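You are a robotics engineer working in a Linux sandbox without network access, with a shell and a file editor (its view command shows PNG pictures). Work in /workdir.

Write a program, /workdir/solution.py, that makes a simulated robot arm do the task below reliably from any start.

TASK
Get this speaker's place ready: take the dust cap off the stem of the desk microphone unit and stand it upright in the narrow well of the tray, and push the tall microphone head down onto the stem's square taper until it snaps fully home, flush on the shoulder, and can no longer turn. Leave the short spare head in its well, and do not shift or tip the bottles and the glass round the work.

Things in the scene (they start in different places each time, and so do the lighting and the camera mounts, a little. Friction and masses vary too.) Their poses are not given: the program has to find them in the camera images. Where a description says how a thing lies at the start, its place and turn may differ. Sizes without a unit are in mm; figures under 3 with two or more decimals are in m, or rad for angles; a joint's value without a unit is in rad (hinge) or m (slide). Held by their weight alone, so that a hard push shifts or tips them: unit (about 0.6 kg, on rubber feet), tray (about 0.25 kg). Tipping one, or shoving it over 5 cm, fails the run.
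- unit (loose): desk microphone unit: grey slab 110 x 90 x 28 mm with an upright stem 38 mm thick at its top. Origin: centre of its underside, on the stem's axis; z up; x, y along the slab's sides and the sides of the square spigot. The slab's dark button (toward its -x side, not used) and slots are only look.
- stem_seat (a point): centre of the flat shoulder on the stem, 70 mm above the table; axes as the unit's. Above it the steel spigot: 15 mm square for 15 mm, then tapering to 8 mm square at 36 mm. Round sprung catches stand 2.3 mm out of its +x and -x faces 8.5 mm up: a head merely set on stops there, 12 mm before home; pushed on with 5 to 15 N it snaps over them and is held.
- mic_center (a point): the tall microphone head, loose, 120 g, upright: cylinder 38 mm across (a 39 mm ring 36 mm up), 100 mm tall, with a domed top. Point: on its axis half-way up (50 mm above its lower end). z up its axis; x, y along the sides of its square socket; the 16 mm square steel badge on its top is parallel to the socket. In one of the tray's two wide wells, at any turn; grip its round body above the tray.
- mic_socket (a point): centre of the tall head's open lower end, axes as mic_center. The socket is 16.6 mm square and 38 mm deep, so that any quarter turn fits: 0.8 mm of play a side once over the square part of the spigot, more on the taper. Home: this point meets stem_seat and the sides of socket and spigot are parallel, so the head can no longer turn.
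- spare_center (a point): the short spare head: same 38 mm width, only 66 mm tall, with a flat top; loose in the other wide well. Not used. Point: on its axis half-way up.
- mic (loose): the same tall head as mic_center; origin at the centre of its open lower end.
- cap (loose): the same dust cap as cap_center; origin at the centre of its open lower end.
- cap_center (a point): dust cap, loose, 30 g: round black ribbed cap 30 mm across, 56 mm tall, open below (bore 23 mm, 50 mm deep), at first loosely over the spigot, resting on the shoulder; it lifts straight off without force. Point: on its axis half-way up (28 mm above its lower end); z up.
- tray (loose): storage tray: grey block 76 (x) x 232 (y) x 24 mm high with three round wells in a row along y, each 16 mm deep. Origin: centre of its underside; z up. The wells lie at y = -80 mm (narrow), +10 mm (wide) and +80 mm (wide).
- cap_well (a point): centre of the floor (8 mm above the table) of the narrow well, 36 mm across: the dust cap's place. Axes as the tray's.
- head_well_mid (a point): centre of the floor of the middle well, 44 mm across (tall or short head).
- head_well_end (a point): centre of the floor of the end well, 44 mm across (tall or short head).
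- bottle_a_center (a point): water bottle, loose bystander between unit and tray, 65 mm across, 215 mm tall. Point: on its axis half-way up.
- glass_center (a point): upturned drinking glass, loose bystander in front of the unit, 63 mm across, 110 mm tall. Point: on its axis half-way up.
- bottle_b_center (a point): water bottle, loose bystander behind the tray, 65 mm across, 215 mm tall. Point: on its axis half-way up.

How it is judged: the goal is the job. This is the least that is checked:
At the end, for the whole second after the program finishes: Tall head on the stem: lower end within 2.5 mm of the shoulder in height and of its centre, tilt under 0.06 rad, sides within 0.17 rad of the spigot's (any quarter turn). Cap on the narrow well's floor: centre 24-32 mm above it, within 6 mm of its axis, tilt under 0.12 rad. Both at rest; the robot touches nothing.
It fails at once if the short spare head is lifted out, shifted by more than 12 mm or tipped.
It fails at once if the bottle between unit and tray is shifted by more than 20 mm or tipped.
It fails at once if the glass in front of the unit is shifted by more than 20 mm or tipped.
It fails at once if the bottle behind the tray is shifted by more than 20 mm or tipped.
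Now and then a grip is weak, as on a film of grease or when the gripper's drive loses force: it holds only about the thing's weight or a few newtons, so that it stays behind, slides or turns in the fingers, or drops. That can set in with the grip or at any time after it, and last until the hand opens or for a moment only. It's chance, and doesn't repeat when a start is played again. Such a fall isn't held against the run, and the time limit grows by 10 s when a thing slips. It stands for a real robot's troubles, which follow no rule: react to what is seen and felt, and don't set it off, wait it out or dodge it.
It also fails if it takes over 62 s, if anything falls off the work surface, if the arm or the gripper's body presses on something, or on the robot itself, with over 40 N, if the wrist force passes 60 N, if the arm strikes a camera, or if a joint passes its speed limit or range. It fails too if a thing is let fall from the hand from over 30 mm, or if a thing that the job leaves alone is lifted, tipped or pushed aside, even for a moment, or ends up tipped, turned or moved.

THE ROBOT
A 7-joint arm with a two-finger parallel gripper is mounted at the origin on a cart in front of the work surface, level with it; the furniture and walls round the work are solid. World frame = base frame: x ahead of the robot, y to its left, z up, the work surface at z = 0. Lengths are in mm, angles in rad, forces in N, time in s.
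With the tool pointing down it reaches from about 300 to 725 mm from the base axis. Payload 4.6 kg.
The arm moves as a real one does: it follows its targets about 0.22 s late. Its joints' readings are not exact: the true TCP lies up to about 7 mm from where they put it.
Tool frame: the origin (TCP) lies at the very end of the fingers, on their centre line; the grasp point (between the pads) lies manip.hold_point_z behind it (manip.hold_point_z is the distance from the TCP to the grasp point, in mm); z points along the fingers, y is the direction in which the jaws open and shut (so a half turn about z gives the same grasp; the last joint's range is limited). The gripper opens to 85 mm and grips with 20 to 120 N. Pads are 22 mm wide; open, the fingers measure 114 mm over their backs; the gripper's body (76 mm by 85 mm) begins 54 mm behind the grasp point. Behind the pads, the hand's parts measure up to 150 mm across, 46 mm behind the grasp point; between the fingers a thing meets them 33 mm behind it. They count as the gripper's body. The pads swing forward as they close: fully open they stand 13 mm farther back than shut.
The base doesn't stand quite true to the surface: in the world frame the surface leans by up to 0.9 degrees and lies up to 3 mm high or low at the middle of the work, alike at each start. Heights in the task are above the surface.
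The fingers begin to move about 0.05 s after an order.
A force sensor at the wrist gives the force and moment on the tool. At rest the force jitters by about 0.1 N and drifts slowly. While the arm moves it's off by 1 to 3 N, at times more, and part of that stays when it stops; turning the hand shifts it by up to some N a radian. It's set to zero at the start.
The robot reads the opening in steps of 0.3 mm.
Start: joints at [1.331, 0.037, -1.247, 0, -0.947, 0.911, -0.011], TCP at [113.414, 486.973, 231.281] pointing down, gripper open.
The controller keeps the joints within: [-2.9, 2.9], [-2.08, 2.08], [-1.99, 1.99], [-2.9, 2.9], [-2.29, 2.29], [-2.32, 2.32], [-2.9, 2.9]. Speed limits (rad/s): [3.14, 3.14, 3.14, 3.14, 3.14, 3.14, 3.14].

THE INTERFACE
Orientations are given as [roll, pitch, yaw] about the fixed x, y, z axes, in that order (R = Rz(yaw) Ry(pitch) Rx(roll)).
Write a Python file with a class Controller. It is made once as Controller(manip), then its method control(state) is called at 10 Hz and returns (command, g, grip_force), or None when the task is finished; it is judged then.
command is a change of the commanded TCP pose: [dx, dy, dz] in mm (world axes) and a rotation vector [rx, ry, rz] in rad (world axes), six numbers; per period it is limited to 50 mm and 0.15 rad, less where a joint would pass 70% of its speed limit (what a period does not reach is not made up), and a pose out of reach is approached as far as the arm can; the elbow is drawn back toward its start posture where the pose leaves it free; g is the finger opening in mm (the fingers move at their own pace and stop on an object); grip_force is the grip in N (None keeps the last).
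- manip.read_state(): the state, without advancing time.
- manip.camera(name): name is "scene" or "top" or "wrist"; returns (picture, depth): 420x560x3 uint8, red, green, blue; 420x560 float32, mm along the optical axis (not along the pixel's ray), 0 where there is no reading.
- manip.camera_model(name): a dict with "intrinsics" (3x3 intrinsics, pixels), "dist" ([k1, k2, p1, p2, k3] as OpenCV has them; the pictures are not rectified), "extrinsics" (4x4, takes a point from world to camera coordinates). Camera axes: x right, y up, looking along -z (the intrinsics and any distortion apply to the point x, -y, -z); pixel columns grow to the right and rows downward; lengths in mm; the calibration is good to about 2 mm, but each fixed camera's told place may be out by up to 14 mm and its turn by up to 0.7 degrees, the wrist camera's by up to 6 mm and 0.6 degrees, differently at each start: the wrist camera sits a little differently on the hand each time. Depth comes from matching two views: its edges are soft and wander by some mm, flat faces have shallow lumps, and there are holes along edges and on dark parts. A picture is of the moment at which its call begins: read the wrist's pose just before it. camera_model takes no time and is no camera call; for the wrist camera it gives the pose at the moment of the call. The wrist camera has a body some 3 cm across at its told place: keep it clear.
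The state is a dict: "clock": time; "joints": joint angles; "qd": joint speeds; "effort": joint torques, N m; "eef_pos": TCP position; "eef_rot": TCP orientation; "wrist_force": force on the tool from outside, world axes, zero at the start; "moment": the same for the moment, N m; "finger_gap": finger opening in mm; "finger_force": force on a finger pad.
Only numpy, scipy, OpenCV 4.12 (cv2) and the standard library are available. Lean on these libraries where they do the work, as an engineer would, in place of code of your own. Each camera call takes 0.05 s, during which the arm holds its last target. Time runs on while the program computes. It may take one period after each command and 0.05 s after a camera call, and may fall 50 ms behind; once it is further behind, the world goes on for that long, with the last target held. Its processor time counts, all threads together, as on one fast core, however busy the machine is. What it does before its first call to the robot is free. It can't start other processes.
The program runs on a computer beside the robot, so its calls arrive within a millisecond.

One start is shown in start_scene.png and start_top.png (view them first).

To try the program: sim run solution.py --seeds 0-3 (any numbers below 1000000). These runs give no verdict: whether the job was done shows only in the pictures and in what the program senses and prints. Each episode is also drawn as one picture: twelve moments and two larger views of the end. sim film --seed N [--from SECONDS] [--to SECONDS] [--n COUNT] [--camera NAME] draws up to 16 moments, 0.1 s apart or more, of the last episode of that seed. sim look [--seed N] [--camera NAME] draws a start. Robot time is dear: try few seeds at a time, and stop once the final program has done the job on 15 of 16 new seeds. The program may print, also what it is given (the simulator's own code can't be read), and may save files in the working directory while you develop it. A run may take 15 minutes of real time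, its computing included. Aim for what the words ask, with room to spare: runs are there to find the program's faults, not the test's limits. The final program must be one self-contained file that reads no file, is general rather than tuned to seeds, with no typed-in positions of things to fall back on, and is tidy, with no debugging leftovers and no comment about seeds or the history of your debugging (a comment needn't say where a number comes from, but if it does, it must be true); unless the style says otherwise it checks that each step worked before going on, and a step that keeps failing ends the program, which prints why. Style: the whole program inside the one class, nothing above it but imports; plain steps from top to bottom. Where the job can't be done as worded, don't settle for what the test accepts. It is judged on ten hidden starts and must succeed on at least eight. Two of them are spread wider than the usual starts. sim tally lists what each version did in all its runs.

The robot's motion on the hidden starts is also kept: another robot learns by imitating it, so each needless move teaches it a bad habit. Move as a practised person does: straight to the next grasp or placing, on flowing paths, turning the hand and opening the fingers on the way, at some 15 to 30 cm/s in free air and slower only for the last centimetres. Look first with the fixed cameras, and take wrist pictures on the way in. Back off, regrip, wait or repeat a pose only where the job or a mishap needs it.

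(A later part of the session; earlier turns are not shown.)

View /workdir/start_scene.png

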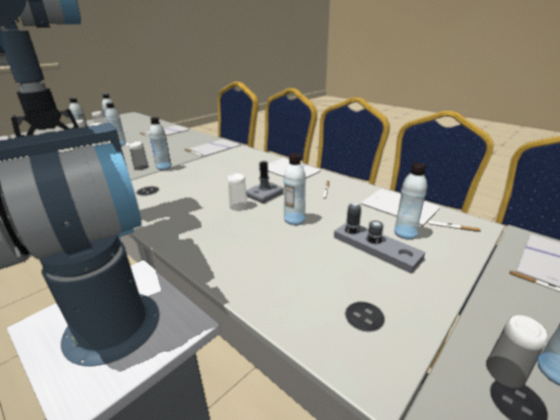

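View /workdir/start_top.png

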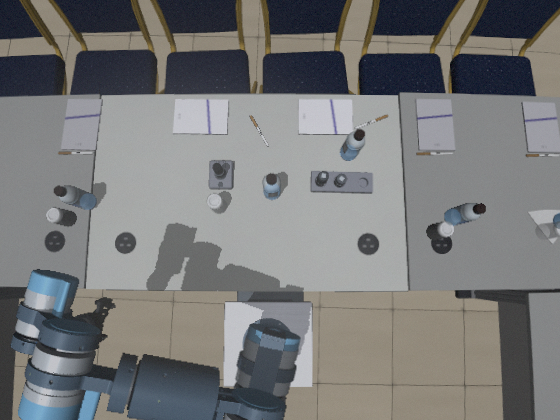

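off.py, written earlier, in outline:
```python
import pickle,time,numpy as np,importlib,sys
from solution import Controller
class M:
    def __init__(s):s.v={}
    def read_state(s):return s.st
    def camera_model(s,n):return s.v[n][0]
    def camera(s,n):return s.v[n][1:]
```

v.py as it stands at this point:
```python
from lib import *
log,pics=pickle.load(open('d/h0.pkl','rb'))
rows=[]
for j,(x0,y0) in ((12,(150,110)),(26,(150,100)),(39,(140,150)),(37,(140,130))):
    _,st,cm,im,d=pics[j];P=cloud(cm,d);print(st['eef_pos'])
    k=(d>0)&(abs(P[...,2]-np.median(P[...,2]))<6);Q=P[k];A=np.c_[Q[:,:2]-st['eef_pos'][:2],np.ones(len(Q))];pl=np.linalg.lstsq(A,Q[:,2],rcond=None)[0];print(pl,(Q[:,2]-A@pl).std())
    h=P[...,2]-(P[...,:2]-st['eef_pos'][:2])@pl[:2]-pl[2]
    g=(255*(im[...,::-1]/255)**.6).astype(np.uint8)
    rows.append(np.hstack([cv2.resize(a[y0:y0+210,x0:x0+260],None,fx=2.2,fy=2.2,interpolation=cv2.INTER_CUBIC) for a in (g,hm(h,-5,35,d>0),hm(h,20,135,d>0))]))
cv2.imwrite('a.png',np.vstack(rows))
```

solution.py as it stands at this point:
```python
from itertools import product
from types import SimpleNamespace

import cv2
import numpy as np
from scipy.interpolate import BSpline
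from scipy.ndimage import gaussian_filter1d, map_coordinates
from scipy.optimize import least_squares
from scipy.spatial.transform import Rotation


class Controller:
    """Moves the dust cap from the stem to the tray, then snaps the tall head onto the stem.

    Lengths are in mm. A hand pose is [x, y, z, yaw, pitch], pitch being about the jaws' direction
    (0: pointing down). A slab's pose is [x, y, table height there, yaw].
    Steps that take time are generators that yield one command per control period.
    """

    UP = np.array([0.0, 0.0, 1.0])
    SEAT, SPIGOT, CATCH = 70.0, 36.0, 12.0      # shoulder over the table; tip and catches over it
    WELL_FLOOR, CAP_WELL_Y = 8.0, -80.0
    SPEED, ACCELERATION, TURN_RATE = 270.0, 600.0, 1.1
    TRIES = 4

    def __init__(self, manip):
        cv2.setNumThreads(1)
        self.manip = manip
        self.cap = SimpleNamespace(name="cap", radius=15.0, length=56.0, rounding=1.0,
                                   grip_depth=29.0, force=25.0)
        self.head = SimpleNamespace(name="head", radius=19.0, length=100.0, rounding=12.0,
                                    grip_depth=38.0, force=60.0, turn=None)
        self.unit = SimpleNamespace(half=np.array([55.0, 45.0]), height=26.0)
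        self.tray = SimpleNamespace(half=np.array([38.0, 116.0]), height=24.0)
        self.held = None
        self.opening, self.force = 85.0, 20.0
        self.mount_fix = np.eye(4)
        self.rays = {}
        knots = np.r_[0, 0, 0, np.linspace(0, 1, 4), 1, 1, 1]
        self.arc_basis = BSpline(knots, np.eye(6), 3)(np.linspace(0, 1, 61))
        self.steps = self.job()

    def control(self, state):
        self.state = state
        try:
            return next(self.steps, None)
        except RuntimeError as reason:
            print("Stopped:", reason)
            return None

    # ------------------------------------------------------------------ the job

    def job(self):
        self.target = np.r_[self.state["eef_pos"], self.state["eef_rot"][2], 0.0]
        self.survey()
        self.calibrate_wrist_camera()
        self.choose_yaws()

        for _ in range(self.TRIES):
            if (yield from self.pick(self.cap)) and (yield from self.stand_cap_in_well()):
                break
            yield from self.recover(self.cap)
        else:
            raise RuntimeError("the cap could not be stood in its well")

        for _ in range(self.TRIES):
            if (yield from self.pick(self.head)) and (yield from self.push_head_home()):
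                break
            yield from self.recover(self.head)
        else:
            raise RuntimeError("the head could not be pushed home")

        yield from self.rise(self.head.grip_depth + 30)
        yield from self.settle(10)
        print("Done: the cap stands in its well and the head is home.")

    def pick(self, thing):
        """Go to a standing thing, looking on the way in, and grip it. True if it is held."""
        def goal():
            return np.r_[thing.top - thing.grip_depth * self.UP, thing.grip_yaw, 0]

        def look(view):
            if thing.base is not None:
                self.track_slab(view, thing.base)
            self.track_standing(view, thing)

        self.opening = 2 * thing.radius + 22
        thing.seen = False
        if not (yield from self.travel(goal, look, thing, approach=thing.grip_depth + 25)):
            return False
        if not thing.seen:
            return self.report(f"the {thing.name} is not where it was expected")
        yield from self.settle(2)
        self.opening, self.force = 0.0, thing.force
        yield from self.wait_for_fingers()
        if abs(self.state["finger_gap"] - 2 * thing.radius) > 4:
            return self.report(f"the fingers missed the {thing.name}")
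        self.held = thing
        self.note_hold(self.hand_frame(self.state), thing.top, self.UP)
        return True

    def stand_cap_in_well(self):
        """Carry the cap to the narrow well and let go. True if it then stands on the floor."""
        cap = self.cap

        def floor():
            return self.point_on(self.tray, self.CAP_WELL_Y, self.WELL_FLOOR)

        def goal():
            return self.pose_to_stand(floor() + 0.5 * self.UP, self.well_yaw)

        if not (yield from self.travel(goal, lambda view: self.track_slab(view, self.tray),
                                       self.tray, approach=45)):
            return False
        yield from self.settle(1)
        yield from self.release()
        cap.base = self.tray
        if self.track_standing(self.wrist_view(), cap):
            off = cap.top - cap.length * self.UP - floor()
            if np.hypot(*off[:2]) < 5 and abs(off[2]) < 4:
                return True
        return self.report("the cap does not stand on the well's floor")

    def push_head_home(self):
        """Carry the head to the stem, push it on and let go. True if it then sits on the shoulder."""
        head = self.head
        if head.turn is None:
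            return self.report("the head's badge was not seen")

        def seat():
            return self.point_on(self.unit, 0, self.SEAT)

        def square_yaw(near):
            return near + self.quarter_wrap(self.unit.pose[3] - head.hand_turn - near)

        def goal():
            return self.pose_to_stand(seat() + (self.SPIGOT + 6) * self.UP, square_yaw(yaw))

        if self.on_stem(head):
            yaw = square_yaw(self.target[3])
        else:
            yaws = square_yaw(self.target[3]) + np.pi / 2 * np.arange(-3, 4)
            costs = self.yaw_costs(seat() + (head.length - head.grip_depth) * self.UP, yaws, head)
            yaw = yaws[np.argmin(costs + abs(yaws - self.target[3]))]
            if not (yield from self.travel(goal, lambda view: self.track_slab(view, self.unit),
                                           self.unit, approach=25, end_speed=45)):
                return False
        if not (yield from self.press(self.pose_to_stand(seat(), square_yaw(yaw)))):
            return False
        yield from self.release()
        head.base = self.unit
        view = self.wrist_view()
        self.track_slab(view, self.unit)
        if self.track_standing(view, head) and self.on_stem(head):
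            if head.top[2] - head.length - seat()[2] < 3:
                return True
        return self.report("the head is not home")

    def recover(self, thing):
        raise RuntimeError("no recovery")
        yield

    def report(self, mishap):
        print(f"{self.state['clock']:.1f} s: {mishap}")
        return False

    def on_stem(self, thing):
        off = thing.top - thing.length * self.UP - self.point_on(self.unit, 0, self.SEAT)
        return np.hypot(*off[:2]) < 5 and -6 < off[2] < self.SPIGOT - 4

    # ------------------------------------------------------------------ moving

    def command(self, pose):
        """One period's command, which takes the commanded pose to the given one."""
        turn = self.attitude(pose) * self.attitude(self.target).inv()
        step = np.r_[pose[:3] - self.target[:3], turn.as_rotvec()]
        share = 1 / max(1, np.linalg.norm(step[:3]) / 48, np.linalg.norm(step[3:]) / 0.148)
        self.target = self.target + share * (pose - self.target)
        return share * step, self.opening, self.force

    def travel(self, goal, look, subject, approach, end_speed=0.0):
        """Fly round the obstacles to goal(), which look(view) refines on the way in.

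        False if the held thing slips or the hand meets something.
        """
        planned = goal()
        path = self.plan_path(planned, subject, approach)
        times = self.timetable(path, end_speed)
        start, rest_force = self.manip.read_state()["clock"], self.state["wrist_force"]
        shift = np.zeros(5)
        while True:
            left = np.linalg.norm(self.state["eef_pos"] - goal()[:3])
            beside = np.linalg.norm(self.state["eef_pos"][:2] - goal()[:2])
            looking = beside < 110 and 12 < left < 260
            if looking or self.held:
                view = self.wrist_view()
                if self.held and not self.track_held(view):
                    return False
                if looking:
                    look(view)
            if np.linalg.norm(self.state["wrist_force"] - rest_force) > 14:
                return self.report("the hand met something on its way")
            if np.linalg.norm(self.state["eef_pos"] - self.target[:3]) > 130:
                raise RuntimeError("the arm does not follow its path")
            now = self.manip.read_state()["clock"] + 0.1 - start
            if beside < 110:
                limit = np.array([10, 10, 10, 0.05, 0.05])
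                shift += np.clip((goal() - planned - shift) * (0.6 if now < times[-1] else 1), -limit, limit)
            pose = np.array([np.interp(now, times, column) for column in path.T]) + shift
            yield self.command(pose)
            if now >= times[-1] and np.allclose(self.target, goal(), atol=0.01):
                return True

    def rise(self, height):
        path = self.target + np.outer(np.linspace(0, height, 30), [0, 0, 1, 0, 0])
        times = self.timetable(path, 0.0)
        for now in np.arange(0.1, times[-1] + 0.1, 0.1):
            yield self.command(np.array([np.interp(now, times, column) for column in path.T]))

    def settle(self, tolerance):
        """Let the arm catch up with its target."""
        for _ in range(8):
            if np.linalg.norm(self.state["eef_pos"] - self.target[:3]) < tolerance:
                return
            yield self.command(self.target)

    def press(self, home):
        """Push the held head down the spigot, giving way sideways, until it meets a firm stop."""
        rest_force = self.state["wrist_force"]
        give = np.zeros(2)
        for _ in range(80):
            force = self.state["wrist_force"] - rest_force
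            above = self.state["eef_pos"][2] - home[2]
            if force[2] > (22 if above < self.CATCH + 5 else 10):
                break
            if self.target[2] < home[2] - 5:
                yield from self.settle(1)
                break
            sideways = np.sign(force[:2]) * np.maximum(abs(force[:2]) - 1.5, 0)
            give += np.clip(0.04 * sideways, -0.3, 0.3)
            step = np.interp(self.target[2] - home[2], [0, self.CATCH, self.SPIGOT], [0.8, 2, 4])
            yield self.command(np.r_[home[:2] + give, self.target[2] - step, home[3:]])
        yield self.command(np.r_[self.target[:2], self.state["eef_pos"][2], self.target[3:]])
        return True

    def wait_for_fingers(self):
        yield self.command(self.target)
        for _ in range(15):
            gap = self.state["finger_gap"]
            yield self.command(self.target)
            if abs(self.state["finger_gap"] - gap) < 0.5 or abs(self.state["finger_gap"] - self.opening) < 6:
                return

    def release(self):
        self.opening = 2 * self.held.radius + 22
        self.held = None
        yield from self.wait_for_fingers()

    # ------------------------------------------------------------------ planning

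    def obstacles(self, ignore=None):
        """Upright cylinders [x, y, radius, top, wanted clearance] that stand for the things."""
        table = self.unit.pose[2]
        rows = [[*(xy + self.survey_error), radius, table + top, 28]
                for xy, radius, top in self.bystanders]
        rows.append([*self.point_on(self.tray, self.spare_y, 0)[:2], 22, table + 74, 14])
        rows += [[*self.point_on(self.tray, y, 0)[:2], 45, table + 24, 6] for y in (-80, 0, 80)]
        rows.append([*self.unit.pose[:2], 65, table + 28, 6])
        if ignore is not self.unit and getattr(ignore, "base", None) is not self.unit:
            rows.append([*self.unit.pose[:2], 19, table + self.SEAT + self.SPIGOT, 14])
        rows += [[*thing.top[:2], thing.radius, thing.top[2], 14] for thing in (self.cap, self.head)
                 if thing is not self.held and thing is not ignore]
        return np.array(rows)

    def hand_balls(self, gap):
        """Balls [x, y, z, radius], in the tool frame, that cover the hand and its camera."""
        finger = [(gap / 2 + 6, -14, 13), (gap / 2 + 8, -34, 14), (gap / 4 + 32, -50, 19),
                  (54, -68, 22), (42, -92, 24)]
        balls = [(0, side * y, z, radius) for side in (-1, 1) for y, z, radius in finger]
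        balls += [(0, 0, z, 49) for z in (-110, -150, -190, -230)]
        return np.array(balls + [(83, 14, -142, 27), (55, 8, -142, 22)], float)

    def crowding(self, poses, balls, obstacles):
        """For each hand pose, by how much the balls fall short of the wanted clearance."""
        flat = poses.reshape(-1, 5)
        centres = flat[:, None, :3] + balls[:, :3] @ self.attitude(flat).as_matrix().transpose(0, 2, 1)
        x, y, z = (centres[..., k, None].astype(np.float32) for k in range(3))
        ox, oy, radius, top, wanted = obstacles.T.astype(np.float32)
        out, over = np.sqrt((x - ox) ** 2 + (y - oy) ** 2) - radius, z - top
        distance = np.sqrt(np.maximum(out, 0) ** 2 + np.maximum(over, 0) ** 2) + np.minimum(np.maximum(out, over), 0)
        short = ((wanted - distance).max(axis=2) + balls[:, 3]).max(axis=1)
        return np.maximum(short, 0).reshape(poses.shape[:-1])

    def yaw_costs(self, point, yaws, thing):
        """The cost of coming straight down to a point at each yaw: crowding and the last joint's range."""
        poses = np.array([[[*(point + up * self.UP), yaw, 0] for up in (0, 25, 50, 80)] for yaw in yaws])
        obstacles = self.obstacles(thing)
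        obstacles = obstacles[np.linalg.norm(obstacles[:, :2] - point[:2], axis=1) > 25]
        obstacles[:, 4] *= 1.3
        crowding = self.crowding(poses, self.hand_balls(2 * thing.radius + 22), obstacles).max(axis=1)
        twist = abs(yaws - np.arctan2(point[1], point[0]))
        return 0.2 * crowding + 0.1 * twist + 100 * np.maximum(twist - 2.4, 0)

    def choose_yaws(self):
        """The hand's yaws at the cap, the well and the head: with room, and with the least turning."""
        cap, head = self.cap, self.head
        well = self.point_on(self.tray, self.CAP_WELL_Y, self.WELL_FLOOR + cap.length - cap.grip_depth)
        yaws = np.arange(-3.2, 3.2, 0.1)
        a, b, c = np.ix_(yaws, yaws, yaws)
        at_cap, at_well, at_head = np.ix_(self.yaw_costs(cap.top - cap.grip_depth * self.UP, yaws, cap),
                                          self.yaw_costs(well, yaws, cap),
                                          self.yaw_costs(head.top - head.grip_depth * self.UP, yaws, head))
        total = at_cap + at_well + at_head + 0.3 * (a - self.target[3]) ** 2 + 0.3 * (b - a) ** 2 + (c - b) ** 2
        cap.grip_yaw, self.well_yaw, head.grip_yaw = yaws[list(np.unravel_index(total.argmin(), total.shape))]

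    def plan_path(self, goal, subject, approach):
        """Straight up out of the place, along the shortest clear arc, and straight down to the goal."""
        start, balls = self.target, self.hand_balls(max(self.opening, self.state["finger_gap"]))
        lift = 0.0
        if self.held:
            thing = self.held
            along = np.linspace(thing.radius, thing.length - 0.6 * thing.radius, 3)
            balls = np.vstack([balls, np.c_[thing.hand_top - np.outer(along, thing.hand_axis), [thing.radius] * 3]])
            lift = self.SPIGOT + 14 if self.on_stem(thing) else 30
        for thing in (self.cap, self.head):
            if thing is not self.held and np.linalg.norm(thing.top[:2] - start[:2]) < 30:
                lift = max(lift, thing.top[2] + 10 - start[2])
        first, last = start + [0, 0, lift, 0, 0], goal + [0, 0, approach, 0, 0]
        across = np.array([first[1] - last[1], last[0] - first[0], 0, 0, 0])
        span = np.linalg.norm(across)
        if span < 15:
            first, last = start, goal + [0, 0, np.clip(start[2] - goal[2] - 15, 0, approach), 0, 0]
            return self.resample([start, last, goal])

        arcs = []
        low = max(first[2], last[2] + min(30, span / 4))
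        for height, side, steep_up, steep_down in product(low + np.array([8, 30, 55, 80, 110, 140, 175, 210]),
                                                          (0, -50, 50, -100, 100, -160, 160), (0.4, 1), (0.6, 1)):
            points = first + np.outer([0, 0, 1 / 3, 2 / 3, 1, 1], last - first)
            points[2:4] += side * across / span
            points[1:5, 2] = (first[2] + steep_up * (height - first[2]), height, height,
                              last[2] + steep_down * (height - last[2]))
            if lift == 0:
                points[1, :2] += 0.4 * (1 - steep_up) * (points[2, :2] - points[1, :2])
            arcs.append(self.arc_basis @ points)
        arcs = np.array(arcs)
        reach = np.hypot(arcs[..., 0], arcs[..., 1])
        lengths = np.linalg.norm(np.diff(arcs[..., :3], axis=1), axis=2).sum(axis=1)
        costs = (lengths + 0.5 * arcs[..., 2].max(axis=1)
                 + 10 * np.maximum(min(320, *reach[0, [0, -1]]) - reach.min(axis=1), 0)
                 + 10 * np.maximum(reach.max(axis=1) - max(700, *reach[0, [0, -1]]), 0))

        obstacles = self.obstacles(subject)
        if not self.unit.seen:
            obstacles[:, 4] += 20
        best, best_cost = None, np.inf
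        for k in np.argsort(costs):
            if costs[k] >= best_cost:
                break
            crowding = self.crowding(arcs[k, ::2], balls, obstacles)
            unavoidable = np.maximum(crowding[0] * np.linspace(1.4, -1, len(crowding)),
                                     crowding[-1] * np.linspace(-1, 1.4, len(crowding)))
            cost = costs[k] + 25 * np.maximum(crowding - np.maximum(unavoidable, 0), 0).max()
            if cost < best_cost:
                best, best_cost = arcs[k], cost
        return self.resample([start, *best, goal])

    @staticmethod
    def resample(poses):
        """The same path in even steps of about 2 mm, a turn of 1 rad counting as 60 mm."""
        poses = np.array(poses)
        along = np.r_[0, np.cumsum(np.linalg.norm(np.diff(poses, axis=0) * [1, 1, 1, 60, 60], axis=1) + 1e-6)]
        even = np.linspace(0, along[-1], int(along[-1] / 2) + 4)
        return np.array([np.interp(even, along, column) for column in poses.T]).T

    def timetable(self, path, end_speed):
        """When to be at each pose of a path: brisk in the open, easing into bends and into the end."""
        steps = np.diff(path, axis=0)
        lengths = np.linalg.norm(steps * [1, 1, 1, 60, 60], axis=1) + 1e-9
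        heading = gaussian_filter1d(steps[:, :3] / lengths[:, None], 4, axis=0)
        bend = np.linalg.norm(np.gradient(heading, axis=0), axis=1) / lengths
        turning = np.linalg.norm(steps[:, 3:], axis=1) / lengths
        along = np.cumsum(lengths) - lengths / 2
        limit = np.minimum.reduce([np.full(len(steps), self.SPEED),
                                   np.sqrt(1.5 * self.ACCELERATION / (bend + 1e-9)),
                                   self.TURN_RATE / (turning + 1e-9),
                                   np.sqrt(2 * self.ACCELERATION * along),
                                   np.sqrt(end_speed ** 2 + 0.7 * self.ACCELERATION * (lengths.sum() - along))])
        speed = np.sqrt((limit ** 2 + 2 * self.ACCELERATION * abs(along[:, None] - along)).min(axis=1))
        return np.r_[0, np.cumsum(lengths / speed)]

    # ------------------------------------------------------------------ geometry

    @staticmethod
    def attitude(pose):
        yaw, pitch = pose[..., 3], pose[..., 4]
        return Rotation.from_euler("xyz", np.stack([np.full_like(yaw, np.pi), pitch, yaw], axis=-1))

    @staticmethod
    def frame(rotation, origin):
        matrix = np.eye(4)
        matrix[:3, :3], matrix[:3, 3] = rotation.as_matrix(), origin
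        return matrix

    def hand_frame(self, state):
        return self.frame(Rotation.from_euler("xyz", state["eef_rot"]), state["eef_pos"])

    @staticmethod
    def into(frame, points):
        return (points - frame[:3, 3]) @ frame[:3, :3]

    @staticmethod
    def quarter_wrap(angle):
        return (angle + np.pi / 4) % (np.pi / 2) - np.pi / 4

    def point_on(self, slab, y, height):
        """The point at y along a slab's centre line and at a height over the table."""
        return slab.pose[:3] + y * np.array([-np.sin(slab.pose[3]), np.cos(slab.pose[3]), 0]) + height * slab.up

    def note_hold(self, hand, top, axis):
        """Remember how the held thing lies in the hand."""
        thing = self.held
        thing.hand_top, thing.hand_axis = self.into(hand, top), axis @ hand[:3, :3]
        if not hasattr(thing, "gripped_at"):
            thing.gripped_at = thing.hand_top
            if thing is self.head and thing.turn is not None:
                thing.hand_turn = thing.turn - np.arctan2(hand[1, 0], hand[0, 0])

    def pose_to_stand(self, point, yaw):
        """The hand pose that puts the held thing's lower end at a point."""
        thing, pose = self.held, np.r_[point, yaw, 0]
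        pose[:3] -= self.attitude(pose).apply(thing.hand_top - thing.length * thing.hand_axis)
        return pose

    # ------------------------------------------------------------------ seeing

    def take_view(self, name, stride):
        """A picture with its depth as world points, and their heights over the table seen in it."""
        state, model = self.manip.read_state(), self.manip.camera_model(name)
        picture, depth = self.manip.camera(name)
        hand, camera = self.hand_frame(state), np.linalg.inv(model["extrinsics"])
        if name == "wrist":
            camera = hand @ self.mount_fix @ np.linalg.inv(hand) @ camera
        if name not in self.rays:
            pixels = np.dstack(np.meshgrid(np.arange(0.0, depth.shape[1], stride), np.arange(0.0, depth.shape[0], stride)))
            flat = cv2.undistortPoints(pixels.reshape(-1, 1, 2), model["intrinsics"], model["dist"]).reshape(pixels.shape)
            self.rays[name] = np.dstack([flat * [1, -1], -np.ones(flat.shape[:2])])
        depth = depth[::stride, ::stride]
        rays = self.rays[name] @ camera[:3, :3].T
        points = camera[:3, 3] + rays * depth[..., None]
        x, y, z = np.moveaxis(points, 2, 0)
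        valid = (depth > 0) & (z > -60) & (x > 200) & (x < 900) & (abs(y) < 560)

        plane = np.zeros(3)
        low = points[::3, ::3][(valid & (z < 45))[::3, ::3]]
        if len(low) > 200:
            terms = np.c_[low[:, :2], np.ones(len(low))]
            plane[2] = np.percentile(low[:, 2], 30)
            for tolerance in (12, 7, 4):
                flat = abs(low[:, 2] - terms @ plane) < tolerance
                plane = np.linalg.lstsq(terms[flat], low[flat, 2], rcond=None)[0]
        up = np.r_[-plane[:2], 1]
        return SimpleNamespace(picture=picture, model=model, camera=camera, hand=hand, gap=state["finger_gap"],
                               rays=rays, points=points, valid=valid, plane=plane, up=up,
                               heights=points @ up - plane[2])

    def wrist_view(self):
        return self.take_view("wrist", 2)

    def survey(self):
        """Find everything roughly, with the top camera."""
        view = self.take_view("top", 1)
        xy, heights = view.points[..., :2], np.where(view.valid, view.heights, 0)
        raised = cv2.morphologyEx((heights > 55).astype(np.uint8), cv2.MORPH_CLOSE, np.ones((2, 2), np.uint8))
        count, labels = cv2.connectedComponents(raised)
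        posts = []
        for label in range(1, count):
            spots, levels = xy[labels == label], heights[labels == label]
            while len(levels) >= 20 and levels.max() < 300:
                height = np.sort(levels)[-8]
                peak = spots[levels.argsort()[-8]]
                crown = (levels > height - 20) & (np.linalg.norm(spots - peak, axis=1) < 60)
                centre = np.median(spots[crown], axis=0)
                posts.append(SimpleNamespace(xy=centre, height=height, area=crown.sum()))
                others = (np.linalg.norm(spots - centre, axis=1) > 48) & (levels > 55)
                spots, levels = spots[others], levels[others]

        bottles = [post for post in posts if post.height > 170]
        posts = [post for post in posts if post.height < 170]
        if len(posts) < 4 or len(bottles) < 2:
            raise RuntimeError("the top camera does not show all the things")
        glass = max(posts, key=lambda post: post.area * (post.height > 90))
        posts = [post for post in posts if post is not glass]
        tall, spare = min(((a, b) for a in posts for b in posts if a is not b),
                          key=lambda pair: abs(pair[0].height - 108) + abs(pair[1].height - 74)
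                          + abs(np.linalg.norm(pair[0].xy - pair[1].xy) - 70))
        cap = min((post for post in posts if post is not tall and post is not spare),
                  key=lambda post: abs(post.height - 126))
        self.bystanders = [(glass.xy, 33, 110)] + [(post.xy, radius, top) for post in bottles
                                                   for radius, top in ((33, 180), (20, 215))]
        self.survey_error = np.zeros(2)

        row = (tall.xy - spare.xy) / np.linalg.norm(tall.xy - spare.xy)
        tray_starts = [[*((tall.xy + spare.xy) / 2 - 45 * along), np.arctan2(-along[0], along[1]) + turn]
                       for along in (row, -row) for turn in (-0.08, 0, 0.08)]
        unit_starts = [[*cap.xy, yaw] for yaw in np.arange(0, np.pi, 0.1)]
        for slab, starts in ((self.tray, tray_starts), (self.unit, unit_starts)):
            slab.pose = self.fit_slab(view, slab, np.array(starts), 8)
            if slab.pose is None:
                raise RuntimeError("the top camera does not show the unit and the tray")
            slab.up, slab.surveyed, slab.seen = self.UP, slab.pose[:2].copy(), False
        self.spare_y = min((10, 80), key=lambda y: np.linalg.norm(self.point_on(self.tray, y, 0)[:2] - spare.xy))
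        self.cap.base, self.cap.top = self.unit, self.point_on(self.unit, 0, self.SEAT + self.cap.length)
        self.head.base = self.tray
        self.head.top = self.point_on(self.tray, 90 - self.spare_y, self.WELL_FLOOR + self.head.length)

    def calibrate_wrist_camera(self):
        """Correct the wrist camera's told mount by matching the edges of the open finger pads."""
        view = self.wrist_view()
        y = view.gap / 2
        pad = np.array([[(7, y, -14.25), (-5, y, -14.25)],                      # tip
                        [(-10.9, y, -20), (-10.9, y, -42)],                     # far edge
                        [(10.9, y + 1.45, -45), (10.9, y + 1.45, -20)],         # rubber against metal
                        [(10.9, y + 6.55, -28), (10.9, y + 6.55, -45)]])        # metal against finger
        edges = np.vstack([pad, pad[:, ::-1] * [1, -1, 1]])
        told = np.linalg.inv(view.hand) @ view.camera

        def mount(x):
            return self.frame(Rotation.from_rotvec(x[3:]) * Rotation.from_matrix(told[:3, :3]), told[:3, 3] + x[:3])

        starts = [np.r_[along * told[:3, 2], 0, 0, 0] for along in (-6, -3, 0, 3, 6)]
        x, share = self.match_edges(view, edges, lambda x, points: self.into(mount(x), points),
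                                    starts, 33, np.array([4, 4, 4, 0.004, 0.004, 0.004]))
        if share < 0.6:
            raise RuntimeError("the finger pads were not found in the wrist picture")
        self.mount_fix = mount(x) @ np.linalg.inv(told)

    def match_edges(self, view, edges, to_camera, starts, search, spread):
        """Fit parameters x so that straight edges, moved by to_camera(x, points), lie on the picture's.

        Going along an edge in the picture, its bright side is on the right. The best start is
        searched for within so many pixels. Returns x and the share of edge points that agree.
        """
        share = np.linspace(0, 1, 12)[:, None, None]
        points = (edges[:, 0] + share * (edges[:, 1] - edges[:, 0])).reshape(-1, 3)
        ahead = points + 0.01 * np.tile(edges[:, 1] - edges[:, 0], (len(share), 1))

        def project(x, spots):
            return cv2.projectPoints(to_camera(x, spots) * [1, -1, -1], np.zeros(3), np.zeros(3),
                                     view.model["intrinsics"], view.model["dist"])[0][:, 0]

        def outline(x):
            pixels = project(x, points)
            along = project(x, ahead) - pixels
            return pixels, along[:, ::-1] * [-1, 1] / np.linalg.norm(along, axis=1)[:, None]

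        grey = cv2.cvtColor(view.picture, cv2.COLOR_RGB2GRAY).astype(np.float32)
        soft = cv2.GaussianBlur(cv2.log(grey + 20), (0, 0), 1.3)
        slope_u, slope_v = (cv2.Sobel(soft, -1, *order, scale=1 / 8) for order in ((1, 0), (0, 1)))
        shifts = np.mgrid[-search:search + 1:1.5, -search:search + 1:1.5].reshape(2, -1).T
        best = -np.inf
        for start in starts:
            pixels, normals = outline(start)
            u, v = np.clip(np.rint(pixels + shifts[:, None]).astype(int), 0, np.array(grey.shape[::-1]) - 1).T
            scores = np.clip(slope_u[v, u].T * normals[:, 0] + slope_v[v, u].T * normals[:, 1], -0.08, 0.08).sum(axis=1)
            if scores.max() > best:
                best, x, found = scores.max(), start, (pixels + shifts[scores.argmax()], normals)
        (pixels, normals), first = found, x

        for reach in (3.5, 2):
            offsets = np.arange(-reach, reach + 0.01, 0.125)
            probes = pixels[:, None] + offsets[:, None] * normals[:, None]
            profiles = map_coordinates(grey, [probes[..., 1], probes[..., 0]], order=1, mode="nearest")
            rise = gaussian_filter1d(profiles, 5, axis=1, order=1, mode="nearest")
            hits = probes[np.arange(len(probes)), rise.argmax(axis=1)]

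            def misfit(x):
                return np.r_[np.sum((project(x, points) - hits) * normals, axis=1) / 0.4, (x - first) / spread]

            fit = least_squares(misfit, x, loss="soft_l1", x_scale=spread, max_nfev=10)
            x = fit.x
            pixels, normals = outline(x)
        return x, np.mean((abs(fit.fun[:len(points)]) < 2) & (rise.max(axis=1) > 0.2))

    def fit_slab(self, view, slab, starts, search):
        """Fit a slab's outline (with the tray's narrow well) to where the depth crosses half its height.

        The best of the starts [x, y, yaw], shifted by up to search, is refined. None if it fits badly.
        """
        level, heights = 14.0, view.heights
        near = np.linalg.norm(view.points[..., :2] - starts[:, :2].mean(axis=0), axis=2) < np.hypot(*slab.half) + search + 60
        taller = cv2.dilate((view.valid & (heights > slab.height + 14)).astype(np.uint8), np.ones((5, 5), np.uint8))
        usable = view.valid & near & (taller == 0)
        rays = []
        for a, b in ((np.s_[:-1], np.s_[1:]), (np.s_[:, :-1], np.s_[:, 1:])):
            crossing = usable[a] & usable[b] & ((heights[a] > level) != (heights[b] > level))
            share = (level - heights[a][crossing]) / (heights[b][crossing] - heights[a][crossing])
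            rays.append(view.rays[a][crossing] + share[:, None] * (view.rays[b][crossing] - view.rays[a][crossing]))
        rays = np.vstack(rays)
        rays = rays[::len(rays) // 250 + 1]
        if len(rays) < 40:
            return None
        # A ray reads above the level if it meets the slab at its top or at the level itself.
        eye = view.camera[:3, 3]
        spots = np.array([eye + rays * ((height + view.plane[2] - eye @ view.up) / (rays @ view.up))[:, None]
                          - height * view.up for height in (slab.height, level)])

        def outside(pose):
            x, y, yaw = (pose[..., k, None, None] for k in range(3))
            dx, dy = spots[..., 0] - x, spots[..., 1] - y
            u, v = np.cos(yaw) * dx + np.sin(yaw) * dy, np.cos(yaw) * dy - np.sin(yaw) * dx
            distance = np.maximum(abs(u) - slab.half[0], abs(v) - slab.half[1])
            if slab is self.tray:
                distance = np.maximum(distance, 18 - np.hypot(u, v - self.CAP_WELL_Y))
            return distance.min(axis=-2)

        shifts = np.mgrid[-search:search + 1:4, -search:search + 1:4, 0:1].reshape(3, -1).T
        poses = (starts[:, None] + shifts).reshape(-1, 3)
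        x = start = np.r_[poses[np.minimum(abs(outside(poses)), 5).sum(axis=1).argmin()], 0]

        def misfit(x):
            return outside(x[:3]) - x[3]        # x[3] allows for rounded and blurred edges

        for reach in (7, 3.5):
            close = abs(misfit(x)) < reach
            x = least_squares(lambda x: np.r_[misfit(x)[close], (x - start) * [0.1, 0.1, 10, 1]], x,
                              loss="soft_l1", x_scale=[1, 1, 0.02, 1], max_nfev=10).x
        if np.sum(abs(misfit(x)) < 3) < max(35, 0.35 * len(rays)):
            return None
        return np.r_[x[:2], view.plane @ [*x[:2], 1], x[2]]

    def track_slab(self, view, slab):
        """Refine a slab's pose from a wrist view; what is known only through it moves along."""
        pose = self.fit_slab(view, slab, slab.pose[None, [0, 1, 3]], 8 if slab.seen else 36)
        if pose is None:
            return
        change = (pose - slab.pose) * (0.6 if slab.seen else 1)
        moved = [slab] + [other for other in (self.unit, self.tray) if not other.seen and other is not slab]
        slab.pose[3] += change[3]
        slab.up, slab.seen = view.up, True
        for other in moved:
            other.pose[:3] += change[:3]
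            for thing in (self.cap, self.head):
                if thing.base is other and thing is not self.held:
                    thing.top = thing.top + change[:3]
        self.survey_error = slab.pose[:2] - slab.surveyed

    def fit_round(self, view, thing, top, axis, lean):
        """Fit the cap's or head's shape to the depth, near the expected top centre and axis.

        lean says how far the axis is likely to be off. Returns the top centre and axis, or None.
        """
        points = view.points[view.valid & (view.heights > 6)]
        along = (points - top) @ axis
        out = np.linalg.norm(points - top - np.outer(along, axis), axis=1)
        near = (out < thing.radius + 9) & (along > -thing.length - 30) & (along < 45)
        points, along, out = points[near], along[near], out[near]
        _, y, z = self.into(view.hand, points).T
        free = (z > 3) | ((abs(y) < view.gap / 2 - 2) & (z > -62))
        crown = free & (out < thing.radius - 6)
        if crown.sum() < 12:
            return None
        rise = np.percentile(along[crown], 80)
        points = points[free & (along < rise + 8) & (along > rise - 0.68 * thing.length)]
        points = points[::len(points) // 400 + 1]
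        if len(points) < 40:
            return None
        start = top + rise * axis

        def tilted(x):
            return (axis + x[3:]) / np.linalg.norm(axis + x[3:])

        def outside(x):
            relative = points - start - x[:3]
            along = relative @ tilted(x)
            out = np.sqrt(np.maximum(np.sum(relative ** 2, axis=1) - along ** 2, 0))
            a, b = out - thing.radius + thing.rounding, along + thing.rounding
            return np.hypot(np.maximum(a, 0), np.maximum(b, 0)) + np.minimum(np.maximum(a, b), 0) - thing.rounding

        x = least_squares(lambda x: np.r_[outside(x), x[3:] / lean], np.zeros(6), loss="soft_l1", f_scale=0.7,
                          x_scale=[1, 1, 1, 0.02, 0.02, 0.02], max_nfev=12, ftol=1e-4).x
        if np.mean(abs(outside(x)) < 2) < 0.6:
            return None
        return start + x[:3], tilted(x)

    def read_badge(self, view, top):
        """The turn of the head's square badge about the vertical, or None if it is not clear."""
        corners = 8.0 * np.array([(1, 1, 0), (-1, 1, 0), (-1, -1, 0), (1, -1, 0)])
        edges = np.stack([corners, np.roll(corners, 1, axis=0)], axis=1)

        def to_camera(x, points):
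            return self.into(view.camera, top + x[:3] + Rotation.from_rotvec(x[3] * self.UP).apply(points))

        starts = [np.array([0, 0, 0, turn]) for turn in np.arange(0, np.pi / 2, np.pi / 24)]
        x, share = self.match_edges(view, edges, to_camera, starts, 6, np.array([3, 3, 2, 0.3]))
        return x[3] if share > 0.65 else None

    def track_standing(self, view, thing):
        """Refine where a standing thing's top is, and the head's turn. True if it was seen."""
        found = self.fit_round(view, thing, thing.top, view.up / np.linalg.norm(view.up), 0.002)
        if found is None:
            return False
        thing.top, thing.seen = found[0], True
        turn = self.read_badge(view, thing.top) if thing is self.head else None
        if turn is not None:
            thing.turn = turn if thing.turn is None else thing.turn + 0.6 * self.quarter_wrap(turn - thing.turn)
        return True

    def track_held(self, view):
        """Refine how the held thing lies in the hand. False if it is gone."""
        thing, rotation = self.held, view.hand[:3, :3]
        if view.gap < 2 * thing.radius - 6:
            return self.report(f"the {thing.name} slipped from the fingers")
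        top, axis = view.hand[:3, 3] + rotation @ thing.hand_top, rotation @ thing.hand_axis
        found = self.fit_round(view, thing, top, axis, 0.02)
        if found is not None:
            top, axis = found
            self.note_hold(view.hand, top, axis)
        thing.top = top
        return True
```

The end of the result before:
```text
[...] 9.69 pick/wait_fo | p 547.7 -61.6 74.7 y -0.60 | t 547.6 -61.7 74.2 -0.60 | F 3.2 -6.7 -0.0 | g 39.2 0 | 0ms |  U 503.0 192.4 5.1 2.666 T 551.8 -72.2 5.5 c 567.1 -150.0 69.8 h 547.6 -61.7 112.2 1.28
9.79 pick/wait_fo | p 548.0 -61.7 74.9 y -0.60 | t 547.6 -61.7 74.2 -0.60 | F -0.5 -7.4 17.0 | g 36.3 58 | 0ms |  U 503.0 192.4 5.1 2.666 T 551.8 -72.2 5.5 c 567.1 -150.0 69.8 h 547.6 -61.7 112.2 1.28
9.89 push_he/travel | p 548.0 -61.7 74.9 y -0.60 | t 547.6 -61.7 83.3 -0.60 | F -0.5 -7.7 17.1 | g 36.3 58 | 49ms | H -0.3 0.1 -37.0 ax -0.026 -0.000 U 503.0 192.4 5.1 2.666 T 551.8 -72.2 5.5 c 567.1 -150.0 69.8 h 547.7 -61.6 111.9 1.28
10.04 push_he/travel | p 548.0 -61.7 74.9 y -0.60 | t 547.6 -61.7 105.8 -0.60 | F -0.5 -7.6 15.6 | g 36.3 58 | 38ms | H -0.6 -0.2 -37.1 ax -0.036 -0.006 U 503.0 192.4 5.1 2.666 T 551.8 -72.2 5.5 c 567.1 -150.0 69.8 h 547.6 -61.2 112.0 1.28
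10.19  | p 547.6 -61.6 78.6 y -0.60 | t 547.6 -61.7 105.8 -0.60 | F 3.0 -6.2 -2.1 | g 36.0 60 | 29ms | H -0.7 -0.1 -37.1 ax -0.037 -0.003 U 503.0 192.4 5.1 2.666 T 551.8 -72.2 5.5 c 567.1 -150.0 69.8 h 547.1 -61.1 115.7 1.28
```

```bash
cd /workdir; cat > rp.py <<'E'
from off import *
import glob,cv2
def load(f):
    n,st,cm,im,d=pickle.load(open(f,'rb'));return n,st,(cm,im,d.astype(np.float32))
def run(k):
    fs=sorted(glob.glob('r/%03d/p*.pkl'%k));t=load(fs[0]);w=load(fs[1])
    m,c=start({'st':w[1],'top':t[2],'wrist':w[2]})
    def view(T):
        f=min([f for f in fs if 'wrist' in f],key=lambda f:abs(float(f.split('/p')[1][:6])-T));_,m.st,m.v['wrist']=load(f);return c.wrist_view()
    return m,c,view
def sheet(k,T,out='a.png',cols=4,name='wrist'):
    fs=sorted(glob.glob('r/%03d/p*%s.pkl'%(k,name)));ims=[]
    for t in T:
        f=min(fs,key=lambda f:abs(float(f.split('/p')[1][:6])-t));im=(255*(load(f)[2][1][...,::-1]/255)**.7).astype(np.uint8);cv2.putText(im,f[6:13],(5,20),0,.7,(0,0,255),2);ims.append(im)
    while len(ims)%cols:ims.append(ims[0]*0)
    cv2.imwrite(out,np.vstack([np.hstack(ims[i:i+cols]) for i in range(0,len(ims),cols)]))
E
cat > v.py <<'E'
from rp import *
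m,c,view=run(0)
img=np.full((900,1500,3),255,np.uint8)
for i,T in enumerate((8.69,8.99,9.14,9.89,10.19)):
    v=view(T);top=np.array([547.7,-61.8,112+(3.7 if T>10 else 0)]);up=v.up
    print(T,up,c.fit_round(v,c.head,top,up,.002),c.fit_round(v,c.head,top,up,.2))
    P=v.points[v.valid];H=c.into(v.hand,P);P=P[abs(H[:,1])<12]-top;a=P@up;r=np.linalg.norm(P-np.outer(a,up),axis=1)
    k=(r<30)&(a>-100)&(a<10)
    for x,y in zip(r[k],a[k]):cv2.circle(img,(int(i*300+x*8),int(50-y*8)),1,(0,0,0),-1)
    cv2.line(img,(i*300+152,0),(i*300+152,900),(0,0,255))
for a in range(0,101,10):cv2.line(img,(0,50+a*8),(1500,50+a*8),(200,200,0))
sheet(0,(3.94,9.14,10.19),cols=3)
cv2.imwrite('a.png',np.vstack([cv2.imread('a.png')[:,:1500],img]))
E
python3 v.py
```

View /workdir/a.png

```text
[502.65 189.57   0.33   2.66] [551.8  -71.22   0.34   0.2 ] 80 5 [ 3.15 -3.02  0.83] [ 0.4 -0.5 -0.6] [0.31 0.14 0.02]
8.69 [-0.01  0.    1.  ] (array([547.78, -62.32, 112.19]), array([-0.02,  0.01,  1.  ])) (array([547.12, -61.83, 112.31]), array([-0.04,  0.02,  1.  ]))
8.99 [-0.01  0.    1.  ] (array([547.66, -62.01, 111.89]), array([-0.01,  0.01,  1.  ])) (array([547.18, -61.58, 111.99]), array([-0.03,  0.02,  1.  ]))
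9.14 [-0.01  0.01  1.  ] (array([547.65, -61.81, 112.06]), array([-0.02,  0.01,  1.  ])) (array([547.24, -61.26, 112.19]), array([-0.03,  0.03,  1.  ]))
9.89 [-0.01  0.    1.  ] (array([548.02, -61.81, 111.9 ]), array([-0.01,  0.01,  1.  ])) (array([547.62, -61.38, 112.  ]), array([-0.03,  0.02,  1.  ]))
10.19 [-0.01  0.    1.  ] (array([547.56, -61.46, 115.58]), array([-0.01,  0.01,  1.  ])) (array([547.15, -60.96, 115.69]), array([-0.03,  0.03,  1.  ]))
```

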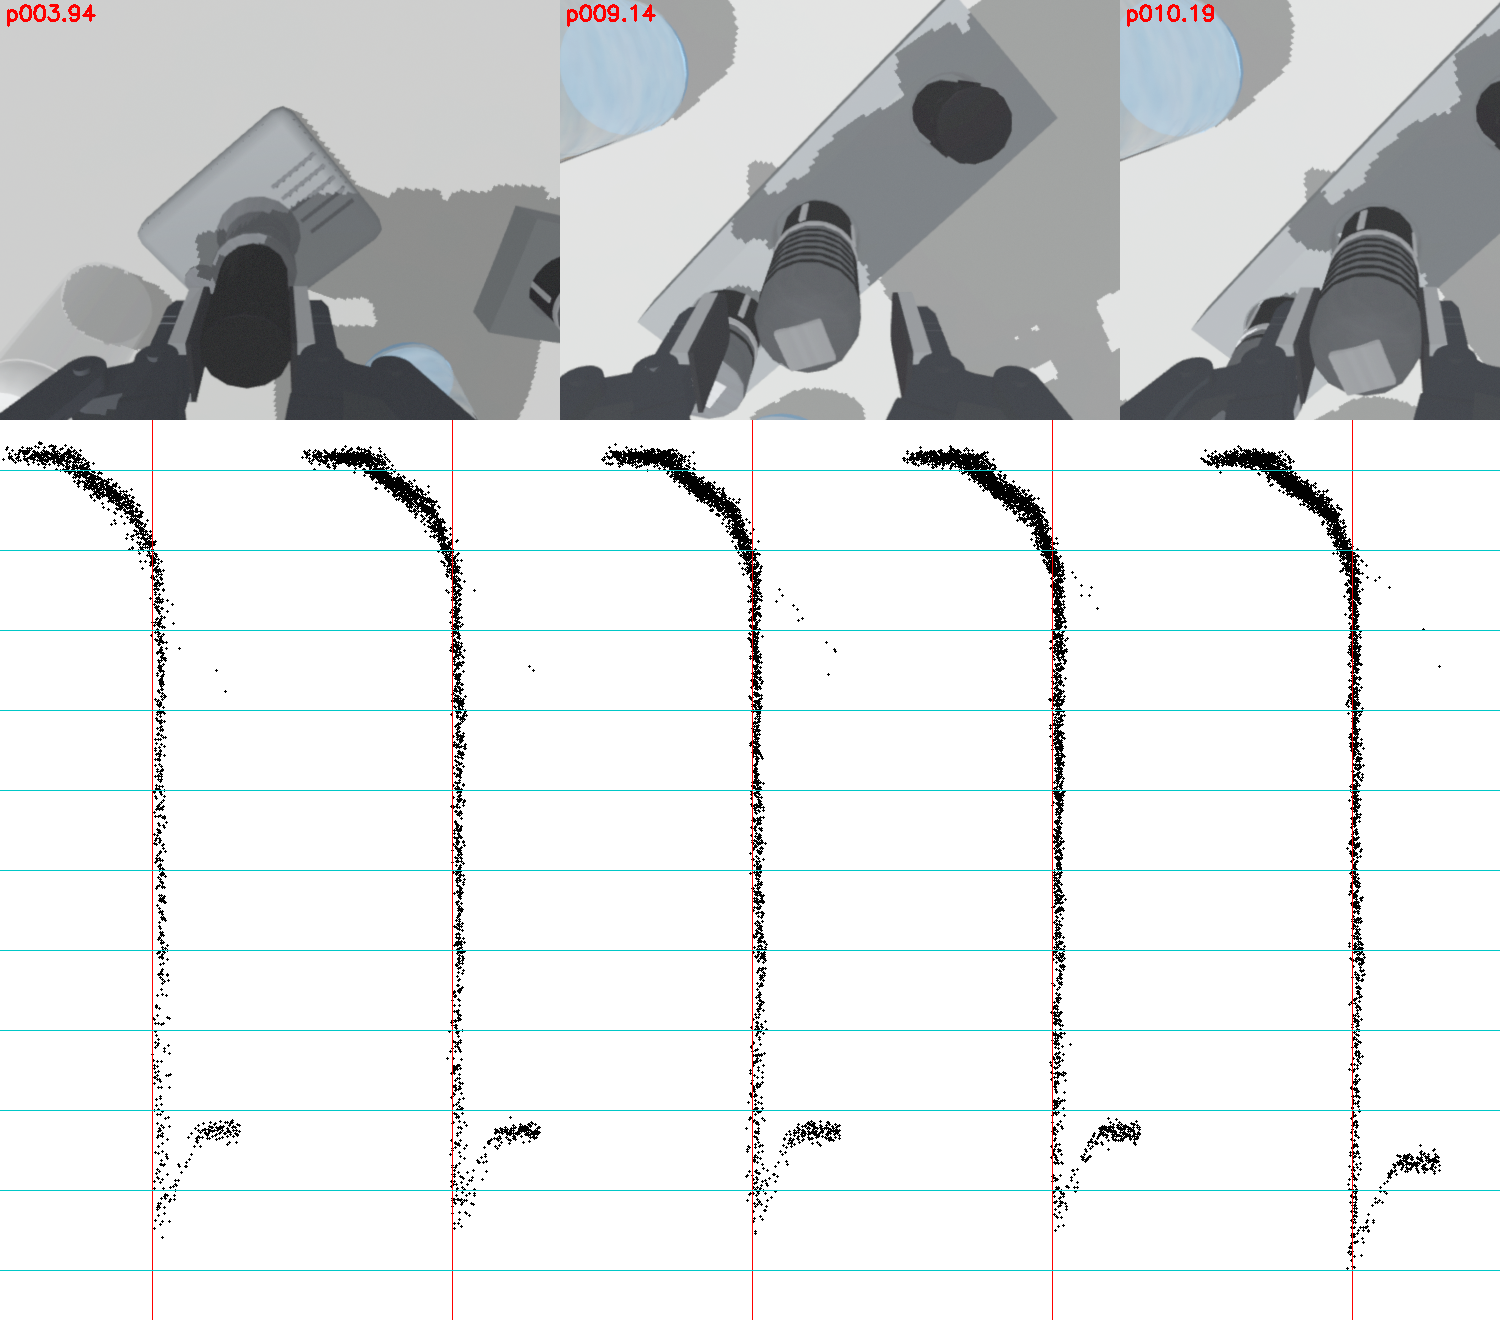

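```bash
cd /workdir; cat > v.py <<'E'
from rp import *
from scipy.optimize import least_squares
m,c,view=run(0)
def sdf(prof,r,a):
    prof=np.array(prof,float);d=np.diff(prof,axis=0);n=np.c_[-d[:,1],d[:,0]];n/=np.linalg.norm(n,axis=1)[:,None]
    return (np.c_[r,a]@n.T-np.sum(n*prof[:-1],1)).max(1)
for T in (8.54,8.69,8.84,8.99,9.14,9.89,10.19):
    v=view(T);top=np.array([547.7,-61.8,113.5+(3.7 if T>10 else 0)]);up=v.up
    P=v.points[v.valid];H=c.into(v.hand,P);P=P[(abs(H[:,1])<v.gap/2-2)|(H[:,2]>3)];a=(P-top)@up;r=np.linalg.norm(P-top-np.outer(a,up),axis=1)
    P=P[(r<23)&(a>-70)&(a<5)]
    def f(x,prof=None):
        u=up+[x[3],x[4],0] if prof else up;u=u/np.linalg.norm(u);Q=P-top-x[:3];a=Q@u;r=np.linalg.norm(Q-np.outer(a,u),axis=1)
        return sdf(prof or[(0,0),(x[3],0),(x[4],x[5]),(19,x[6]),(19,-100)],r,a)
    x=least_squares(f,[0,0,0,8,16,-7,-14],loss='soft_l1',f_scale=.7).x
    y=least_squares(lambda x:f(x,[(0,0),(7.5,0),(16,-7),(19,-14.5),(19,-100)]),np.zeros(5),loss='soft_l1',f_scale=.7).x
    print(T,x,top[2]+x[2]-v.plane@[*top[:2],1],y[:3],y[3:]*100)
E
python3 v.py
```

```text
[502.65 189.57   0.33   2.66] [551.8  -71.22   0.34   0.2 ] 80 5 [ 3.15 -3.02  0.83] [ 0.4 -0.5 -0.6] [0.22 0.13 0.01]
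8.54 [  0.93  -0.92   0.19   7.84  16.07  -7.4  -16.78] 108.05735279252461 [ 0.6  -0.53  0.18] [-0.83  0.99]
8.69 [  0.75  -0.79   0.35   7.38  15.78  -6.96 -15.65] 108.22708444591649 [ 0.51 -0.7   0.25] [-0.63  0.14]
8.84 [  0.68  -0.64   0.14   7.64  16.28  -7.25 -15.92] 108.09556888945154 [ 0.44 -0.58  0.18] [-0.68  0.09]
8.99 [  0.64  -0.53   0.07   7.63  15.94  -7.03 -15.86] 108.11567055074985 [ 0.43 -0.29  0.08] [-0.45  0.65]
9.14 [  0.5   -0.44   0.1    7.77  16.03  -7.14 -15.35] 108.16060901134416 [ 0.23 -0.24  0.14] [-0.74  0.53]
9.89 [  0.83  -0.33   0.04   7.53  15.95  -7.03 -15.01] 108.1331665520135 [ 0.77 -0.31  0.01] [-0.09  0.04]
10.19 [  0.41  -0.19  -0.14   7.73  15.95  -6.92 -14.86] 111.67054184838433 [ 0.29  0.07 -0.05] [-0.29  0.78]
```

```bash
cd /workdir; python3 - <<'E'
s=open('solution.py').read()
def rep(a,b):
    global s
    assert s.count(a)==1,a
    s=s.replace(a,b)
rep('''length=56.0, rounding=1.0,
                                   grip_depth=29.0, force=25.0)''','''length=56.0, grip_depth=29.0, force=30.0,
                                   outline=[(0, 0), (15, 0), (15, -56), (0, -56)])''')
rep('''length=100.0, rounding=12.0,
                                    grip_depth=38.0, force=60.0, turn=None)''','''length=100.0, grip_depth=38.0, force=50.0,
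                                    outline=[(0, 0), (7.6, 0), (16, -7.1), (19, -15.5), (19, -100), (0, -100)],
                                    turn=None)''')
rep('''            a, b = out - thing.radius + thing.rounding, along + thing.rounding
            return np.hypot(np.maximum(a, 0), np.maximum(b, 0)) + np.minimum(np.maximum(a, b), 0) - thing.rounding
''','''            return (np.c_[out, along] @ normals.T - np.sum(normals * thing.outline[1:], axis=1)).max(axis=1)
''')
rep('''        start = top + rise * axis
''','''        start = top + rise * axis
        normals = np.diff(thing.outline, axis=0)[:, ::-1] * [-1.0, 1.0]
        normals /= np.linalg.norm(normals, axis=1)[:, None]
''')
rep('''        start, rest_force = self.manip.read_state()["clock"], self.state["wrist_force"]
''','''        start = self.manip.read_state()["clock"]
''')
rep('''            if np.linalg.norm(self.state["wrist_force"] - rest_force) > 14:
                return self.report("the hand met something on its way")
''','''            load = self.state["wrist_force"] - self.rest_force
            if np.linalg.norm(load) < 8:
                self.rest_force = self.rest_force + 0.3 * load
            elif np.linalg.norm(load) > 14 and np.linalg.norm(self.state["eef_pos"] - path[0, :3]) > 5:
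                return self.report("the hand met something on its way")
''')
rep('''        rest_force = self.state["wrist_force"]
''','')
rep('''self.state["wrist_force"] - rest_force
''','''self.state["wrist_force"] - self.rest_force
''')
rep('''        self.mount_fix = np.eye(4)
''','''        self.rest_force = np.zeros(3)
        self.mount_fix = np.eye(4)
''')
rep("self.SPIGOT + 14 if","self.SPIGOT + 18 if")
open('solution.py','w').write(s)
E
./go 0; grep -E "push|rise" r/001/log | cut -c1-230 | sed 's/ T .* h / h /'
```

```text
seed 0: ran (5.94 s, 0.24 s of it while the program computed)
  peaks (forces smoothed over 0.04 s; joint_speed as a share of its limit): {'wrist_N': 8.52, 'joint_speed': 0.19}
  printed:
    log /workdir/r/001
    4.6 s: the cap slipped from the fingers
    Stopped: no recovery
seed 0 drawn, picture: /workdir/pics/film_14_0.png
1 run
```

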